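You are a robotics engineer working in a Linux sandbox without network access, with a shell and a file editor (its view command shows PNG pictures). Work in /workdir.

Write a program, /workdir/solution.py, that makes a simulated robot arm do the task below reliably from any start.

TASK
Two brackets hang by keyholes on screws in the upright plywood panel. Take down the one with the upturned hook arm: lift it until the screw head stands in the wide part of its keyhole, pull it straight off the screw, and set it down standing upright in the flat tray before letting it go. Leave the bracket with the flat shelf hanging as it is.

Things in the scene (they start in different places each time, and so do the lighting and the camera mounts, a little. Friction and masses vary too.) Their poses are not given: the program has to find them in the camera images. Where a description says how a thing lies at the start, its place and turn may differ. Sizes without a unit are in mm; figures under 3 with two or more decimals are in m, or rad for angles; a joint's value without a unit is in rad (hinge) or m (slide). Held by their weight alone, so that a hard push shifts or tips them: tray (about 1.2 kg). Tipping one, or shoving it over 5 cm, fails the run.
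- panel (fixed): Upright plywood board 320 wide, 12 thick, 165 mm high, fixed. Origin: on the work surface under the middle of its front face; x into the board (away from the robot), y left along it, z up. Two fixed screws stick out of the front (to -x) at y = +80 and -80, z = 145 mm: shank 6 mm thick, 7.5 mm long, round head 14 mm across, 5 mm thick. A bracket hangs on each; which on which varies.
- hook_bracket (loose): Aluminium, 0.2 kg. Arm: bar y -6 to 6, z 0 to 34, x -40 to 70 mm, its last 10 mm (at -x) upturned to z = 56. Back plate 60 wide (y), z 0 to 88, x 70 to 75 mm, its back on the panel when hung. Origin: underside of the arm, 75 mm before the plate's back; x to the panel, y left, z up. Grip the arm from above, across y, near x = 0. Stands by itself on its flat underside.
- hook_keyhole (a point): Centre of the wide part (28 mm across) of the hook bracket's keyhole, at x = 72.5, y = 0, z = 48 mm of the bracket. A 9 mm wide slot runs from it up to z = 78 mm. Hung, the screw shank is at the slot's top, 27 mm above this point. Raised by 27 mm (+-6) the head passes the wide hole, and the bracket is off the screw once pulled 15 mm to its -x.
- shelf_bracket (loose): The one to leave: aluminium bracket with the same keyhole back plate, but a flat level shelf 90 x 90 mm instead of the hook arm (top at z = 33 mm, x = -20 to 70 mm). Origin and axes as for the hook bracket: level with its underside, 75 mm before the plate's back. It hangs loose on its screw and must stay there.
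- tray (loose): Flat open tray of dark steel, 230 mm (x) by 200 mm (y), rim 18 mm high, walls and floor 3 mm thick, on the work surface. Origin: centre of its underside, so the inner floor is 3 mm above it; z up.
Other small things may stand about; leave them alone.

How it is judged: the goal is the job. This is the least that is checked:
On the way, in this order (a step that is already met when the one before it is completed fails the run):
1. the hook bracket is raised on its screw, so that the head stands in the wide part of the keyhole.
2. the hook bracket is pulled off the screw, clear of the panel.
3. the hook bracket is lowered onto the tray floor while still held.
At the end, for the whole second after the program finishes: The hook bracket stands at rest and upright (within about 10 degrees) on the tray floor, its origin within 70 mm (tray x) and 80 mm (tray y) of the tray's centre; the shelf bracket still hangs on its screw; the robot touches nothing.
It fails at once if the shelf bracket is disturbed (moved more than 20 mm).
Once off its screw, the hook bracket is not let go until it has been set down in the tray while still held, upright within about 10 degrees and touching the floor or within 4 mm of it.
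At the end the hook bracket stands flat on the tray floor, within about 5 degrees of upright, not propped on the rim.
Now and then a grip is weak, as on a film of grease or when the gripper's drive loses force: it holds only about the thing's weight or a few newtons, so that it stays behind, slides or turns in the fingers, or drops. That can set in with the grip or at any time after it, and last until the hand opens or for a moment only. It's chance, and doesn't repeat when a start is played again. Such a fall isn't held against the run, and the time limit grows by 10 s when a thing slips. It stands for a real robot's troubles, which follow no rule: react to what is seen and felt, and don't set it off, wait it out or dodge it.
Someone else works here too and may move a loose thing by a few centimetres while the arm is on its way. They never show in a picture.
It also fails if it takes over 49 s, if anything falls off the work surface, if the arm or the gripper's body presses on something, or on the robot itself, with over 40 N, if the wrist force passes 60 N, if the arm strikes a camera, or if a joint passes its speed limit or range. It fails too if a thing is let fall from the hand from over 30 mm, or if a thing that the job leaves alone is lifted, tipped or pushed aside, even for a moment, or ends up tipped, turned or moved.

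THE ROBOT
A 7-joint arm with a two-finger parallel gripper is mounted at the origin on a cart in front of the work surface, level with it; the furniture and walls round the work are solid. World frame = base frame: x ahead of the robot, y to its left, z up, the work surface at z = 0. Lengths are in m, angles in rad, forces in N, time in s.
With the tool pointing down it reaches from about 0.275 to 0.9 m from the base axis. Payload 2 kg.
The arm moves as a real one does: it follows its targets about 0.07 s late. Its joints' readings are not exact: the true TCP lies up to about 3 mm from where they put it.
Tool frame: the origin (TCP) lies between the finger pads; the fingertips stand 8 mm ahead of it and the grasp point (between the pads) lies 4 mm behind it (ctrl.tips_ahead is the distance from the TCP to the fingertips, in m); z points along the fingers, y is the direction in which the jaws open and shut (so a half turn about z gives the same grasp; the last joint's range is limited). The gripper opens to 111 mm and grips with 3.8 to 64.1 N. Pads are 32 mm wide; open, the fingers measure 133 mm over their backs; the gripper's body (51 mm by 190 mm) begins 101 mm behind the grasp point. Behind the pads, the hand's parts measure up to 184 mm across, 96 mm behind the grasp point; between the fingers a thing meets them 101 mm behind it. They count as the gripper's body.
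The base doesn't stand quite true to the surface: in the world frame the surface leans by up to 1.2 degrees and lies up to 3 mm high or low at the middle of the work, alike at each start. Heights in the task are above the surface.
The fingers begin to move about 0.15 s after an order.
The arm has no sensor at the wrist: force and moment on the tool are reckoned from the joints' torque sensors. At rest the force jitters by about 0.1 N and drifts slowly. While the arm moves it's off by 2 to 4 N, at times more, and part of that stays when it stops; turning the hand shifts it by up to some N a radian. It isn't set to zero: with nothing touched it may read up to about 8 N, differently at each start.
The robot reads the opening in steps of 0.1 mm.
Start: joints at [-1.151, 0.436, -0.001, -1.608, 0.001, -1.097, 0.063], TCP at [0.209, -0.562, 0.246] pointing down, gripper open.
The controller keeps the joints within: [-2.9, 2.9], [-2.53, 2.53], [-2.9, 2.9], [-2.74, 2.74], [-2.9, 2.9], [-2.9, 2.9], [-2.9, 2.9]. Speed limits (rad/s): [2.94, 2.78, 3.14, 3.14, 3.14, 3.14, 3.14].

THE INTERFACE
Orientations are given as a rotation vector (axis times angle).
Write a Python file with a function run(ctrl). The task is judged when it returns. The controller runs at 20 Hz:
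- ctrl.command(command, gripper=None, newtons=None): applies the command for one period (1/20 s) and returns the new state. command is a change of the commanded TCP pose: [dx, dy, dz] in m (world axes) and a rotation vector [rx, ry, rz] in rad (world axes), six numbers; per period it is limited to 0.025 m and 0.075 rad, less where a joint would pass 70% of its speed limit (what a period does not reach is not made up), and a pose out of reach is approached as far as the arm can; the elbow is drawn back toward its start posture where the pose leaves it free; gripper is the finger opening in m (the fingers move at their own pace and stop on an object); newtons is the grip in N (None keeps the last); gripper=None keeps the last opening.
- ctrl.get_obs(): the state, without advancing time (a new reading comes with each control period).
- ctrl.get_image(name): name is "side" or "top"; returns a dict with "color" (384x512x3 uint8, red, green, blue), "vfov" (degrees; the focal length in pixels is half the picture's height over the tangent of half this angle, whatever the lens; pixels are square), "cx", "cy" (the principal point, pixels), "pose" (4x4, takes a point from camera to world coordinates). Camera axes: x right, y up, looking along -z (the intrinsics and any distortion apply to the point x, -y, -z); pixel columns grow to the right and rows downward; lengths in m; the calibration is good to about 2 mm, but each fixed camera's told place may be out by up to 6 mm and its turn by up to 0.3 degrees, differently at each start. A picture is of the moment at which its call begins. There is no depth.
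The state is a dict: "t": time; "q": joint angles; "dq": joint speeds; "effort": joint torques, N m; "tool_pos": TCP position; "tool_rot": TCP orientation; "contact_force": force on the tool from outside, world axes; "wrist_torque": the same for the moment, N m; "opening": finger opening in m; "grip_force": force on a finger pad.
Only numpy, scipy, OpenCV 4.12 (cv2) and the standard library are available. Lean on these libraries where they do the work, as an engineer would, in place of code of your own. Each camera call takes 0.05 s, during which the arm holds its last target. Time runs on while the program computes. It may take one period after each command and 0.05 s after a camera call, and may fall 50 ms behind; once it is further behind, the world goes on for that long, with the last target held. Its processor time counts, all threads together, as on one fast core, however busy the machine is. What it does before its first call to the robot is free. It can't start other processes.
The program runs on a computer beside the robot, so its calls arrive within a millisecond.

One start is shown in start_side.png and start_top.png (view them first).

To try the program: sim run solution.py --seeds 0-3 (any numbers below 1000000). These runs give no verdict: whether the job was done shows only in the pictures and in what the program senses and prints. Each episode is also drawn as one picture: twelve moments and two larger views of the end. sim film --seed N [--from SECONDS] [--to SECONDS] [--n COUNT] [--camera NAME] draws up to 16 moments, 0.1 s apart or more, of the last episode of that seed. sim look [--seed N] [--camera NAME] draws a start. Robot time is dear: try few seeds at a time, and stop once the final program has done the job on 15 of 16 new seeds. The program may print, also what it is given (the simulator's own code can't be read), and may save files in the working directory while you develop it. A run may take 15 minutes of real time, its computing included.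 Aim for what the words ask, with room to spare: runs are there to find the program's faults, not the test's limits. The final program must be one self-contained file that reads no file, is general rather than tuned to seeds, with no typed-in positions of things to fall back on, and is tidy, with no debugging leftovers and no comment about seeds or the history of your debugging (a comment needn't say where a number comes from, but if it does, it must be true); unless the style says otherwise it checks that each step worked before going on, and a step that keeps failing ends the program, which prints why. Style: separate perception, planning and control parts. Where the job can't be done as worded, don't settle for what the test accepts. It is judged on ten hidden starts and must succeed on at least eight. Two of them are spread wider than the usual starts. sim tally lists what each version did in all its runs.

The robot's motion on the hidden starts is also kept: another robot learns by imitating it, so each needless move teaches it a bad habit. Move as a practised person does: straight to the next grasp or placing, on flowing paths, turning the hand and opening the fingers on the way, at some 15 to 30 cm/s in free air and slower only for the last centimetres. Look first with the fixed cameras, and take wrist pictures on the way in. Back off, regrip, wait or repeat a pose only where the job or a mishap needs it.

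```bash
cd /workdir; ls -la; sim --help; nproc
```

View /workdir/start_side.png

View /workdir/start_top.png

```text
total 552
drwxr-xr-x  3 agent agent   4096 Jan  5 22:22 .
drwxr-xr-x 23 root  root    4096 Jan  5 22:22 ..
drwxr-xr-x  2 agent agent   4096 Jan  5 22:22 pics
-rw-r--r--  1 agent agent 251534 Jan  1  1970 start_side.png
-rw-r--r--  1 agent agent 296281 Jan  1  1970 start_top.png
usage: sim [-h] {run,look,film,tally} ...

positional arguments:
  {run,look,film,tally}

options:
  -h, --help            show this help message and exit
4
```

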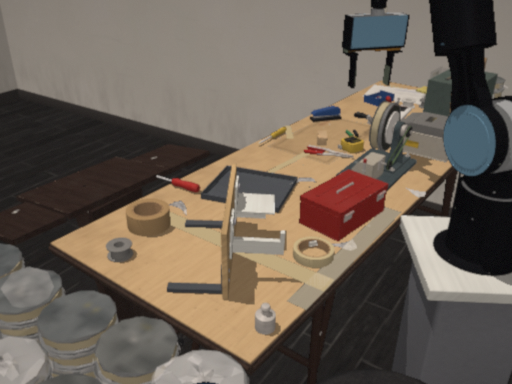

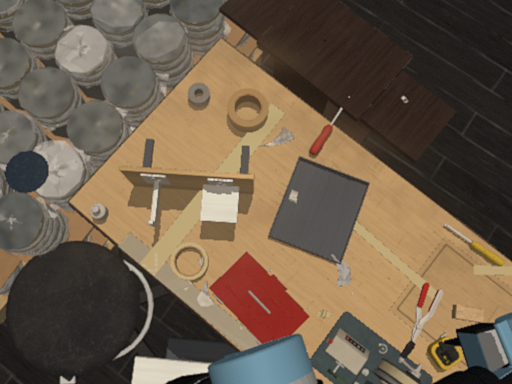

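```bash
cd /workdir; for c in run look film tally; do sim $c --help; done; ls pics; python3 -V; python3 -c "import matplotlib" ; time sim look --seed 1; ls pics
```

```text
usage: sim run [-h] [--seeds SEEDS] [--film] program

positional arguments:
  program

options:
  -h, --help     show this help message and exit
  --seeds SEEDS
  --film
usage: sim look [-h] [--seed SEED] [--camera CAMERA]

options:
  -h, --help       show this help message and exit
  --seed SEED
  --camera CAMERA
usage: sim film [-h] [--seed SEED] [--from START] [--to STOP] [--n N]
                [--camera CAMERA]

options:
  -h, --help       show this help message and exit
  --seed SEED
  --from START
  --to STOP
  --n N
  --camera CAMERA
usage: sim tally [-h] [program]

positional arguments:
  program

options:
  -h, --help  show this help message and exit
Python 3.13.15
picture: /workdir/pics/look_1.png
look_1.png
Traceback (most recent call last):
  File "<string>", line 1, in <module>
    import matplotlib
ModuleNotFoundError: No module named 'matplotlib'

real	0m11.009s
user	0m0.050s
sys	0m0.009s
```

```bash
cd /workdir; mkdir -p data; cat > cap.py <<'E'
import numpy as np, pickle, time, os
def run(ctrl):
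    o=ctrl.get_obs()
    d={n:ctrl.get_image(n) for n in ("top","side")}
    d['top2']=ctrl.get_image('top')
    d['obs']=o
    f='data/c_%d.pkl'%int(abs(d['top']['pose'][0,3])*1e7)
    pickle.dump(d,open(f,'wb'))
    print(f)
    np.set_printoptions(precision=4,suppress=True)
    for n in ("top","side"): print(n,{k:v for k,v in d[n].items() if k!='color'})
    print(o, ctrl.tips_ahead, [a for a in dir(ctrl) if not a.startswith('_')])
E
time sim run cap.py --seeds 0-3; ls data pics
```

View /workdir/pics/look_1.png

```text
seed 0: ran (1.45 s)
  peaks (forces smoothed over 0.04 s; joint_speed as a share of its limit): {'wrist_N': 0.03, 'joint_speed': 0.0}
  printed:
    data/c_3309986.pkl
    top {'vfov': 39.35373187125373, 'cx': 255.13866622844594, 'cy': 193.03091667942218, 'pose': array([[-0.0047,  0.9832, -0.1826,  0.331 ],
           [-1.    , -0.0062, -0.0073, -0.1049],
           [-0.0083,  0.1826,  0.9832,  1.3899],
           [ 0.    ,  0.    ,  0.    ,  1.    ]])}
    side {'vfov': 41.07043401817222, 'cx': 252.16807021065696, 'cy': 192.02999360078311, 'pose': array([[-0.9973,  0.0383, -0.0628,  0.4683],
           [-0.0734, -0.4567,  0.8866,  1.0576],
           [ 0.0053,  0.8888,  0.4582,  0.7074],
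           [ 0.    ,  0.    ,  0.    ,  1.    ]])}
    {'t': 0.0, 'q': array([-1.1506,  0.4363, -0.0011, -1.6082,  0.0007, -1.0972,  0.063 ]), 'dq': array([-0.0009, -0.0003, -0.0007, -0.0001,  0.0008,  0.0018,  0.0001]), 'effort': array([ -1.6347, -47.0602,  -3.6311,  18.2261,  -1.571 ,   0.698 ,
             0.1387]), 'tool_pos': array([ 0.2091, -0.5624,  0.2465]), 'tool_rot': array([-2.5794,  1.7931, -0.    ]), 'contact_force': array([ 2.187 ,  2.9639, -4.8855]), 'wrist_torque': array([ 0.491 , -0.1427,  0.1319]), 'grip_force': 0.0, 'opening': 0.11114199999999999} 0.008 ['MotionError', 'command', 'get_image', 'get_obs', 'tips_ahead']
seed 1: ran (1.45 s)
  peaks (forces smoothed over 0.04 s; joint_speed as a share of its limit): {'wrist_N': 0.03, 'joint_speed': 0.0}
  printed:
    data/c_3306922.pkl
    top {'vfov': 39.35373187125373, 'cx': 255.13866622844594, 'cy': 193.03091667942218, 'pose': array([[-0.019 ,  0.9872, -0.1585,  0.3307],
           [-0.9998, -0.0197, -0.0026, -0.1155],
           [-0.0057,  0.1584,  0.9874,  1.3854],
           [ 0.    ,  0.    ,  0.    ,  1.    ]])}
    side {'vfov': 41.07043401817222, 'cx': 252.16807021065696, 'cy': 192.02999360078311, 'pose': array([[-0.9983,  0.0364, -0.0456,  0.4863],
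           [-0.0574, -0.4727,  0.8793,  1.0624],
           [ 0.0104,  0.8805,  0.474 ,  0.7304],
           [ 0.    ,  0.    ,  0.    ,  1.    ]])}
    {'t': 0.0, 'q': array([-1.1506,  0.4363, -0.0011, -1.6082,  0.0007, -1.0971,  0.063 ]), 'dq': array([-0.0007,  0.    ,  0.0011,  0.0007,  0.001 ,  0.001 ,  0.0004]), 'effort': array([  1.0774, -45.2944,  -1.5542,  14.7623,  -0.4923,  -0.4064,
            -0.0036]), 'tool_pos': array([ 0.2091, -0.5624,  0.2465]), 'tool_rot': array([-2.5794,  1.7931, -0.    ]), 'contact_force': array([ 0.099 , -3.7093, -1.2836]), 'wrist_torque': array([ 0.0156, -0.0042, -0.0051]), 'grip_force': 0.0, 'opening': 0.11114199999999999} 0.008 ['MotionError', 'command', 'get_image', 'get_obs', 'tips_ahead']
seed 2: ran (1.45 s)
  peaks (forces smoothed over 0.04 s; joint_speed as a share of its limit): {'wrist_N': 0.03, 'joint_speed': 0.0}
  printed:
    data/c_3174921.pkl
    top {'vfov': 39.35373187125373, 'cx': 255.13866622844594, 'cy': 193.03091667942218, 'pose': array([[-0.0292,  0.9837, -0.1777,  0.3175],
           [-0.9994, -0.0318, -0.0119, -0.1233],
           [-0.0174,  0.1772,  0.984 ,  1.4144],
           [ 0.    ,  0.    ,  0.    ,  1.    ]])}
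    side {'vfov': 41.07043401817222, 'cx': 252.16807021065696, 'cy': 192.02999360078311, 'pose': array([[-0.9975,  0.029 , -0.0644,  0.4913],
           [-0.0705, -0.472 ,  0.8788,  1.0573],
           [-0.0049,  0.8811,  0.4729,  0.7253],
           [ 0.    ,  0.    ,  0.    ,  1.    ]])}
    {'t': 0.0, 'q': array([-1.1506,  0.4363, -0.0011, -1.6082,  0.0007, -1.0971,  0.063 ]), 'dq': array([ 0.0007,  0.0004,  0.0006, -0.0008,  0.0008,  0.0005,  0.0001]), 'effort': array([  0.5438, -46.7063,  -2.0657,  16.8393,  -1.1059,  -0.06  ,
             0.0472]), 'tool_pos': array([ 0.2091, -0.5624,  0.2465]), 'tool_rot': array([-2.5794,  1.7931, -0.    ]), 'contact_force': array([-0.1746, -0.6869, -4.4278]), 'wrist_torque': array([ 0.1098, -0.3316,  0.0456]), 'grip_force': 0.0, 'opening': 0.11114199999999999} 0.008 ['MotionError', 'command', 'get_image', 'get_obs', 'tips_ahead']
seed 3: ran (1.45 s)
  peaks (forces smoothed over 0.04 s; joint_speed as a share of its limit): {'wrist_N': 0.03, 'joint_speed': 0.0}
  printed:
    data/c_3326472.pkl
    top {'vfov': 39.35373187125373, 'cx': 255.13866622844594, 'cy': 193.03091667942218, 'pose': array([[-0.0125,  0.9861, -0.1654,  0.3326],
           [-0.9998, -0.0147, -0.012 , -0.1237],
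           [-0.0143,  0.1652,  0.9862,  1.409 ],
           [ 0.    ,  0.    ,  0.    ,  1.    ]])}
    side {'vfov': 41.07043401817222, 'cx': 252.16807021065696, 'cy': 192.02999360078311, 'pose': array([[-0.9937,  0.0855, -0.0718,  0.4682],
           [-0.1038, -0.4712,  0.8759,  1.0549],
           [ 0.0411,  0.8779,  0.4772,  0.7224],
           [ 0.    ,  0.    ,  0.    ,  1.    ]])}
    {'t': 0.0, 'q': array([-1.1506,  0.4363, -0.0011, -1.6082,  0.0007, -1.0971,  0.063 ]), 'dq': array([ 0.0002,  0.0006, -0.0001, -0.0006,  0.0004, -0.0003, -0.    ]), 'effort': array([ -0.7769, -43.1894,  -2.675 ,  14.7933,  -0.8937,  -0.0252,
             0.076 ]), 'tool_pos': array([ 0.2091, -0.5624,  0.2465]), 'tool_rot': array([-2.5794,  1.7931, -0.    ]), 'contact_force': array([1.6677, 0.5807, 1.303 ]), 'wrist_torque': array([-0.0185, -0.116 ,  0.0671]), 'grip_force': 0.0, 'opening': 0.11114199999999999} 0.008 ['MotionError', 'command', 'get_image', 'get_obs', 'tips_ahead']
4 run
data:
c_3174921.pkl
c_3306922.pkl
c_3309986.pkl
c_3326472.pkl

pics:
look_1.png

real	0m13.936s
user	0m0.033s
sys	0m0.020s
```

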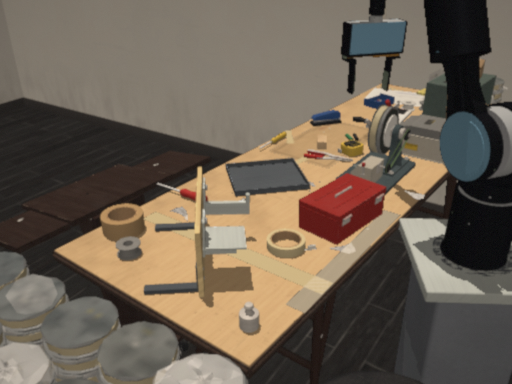

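```bash
cd /workdir; sim run cap.py --seeds 4-23 > cap.log; python3 - <<'E'
import re,os
for s,f in zip(range(4),['3309986','3306922','3174921','3326472']): os.rename(f'data/c_{f}.pkl',f'data/s{s}.pkl')
t=open('cap.log').read()
for s,f in re.findall(r'seed (\d+):.*?(data/c_\d+.pkl)',t,re.S): os.rename(f,f'data/s{s}.pkl')
import pickle,cv2,numpy as np
D=[pickle.load(open(f'data/s{s}.pkl','rb')) for s in range(24)]
for n in('top','side'):
  for k in range(2):
    im=np.vstack([np.hstack([D[k*12+r*4+c][n]['color'] for c in range(4)]) for r in range(3)])
    cv2.imwrite(f'pics/m_{n}{k}.png',im[...,::-1])
print((D[0]['top']['color'].astype(float)-D[0]['top2']['color']).std())
E
```

View /workdir/pics/m_top0.png

View /workdir/pics/m_top1.png

View /workdir/pics/m_side0.png

```text
1.5606900052565198
```

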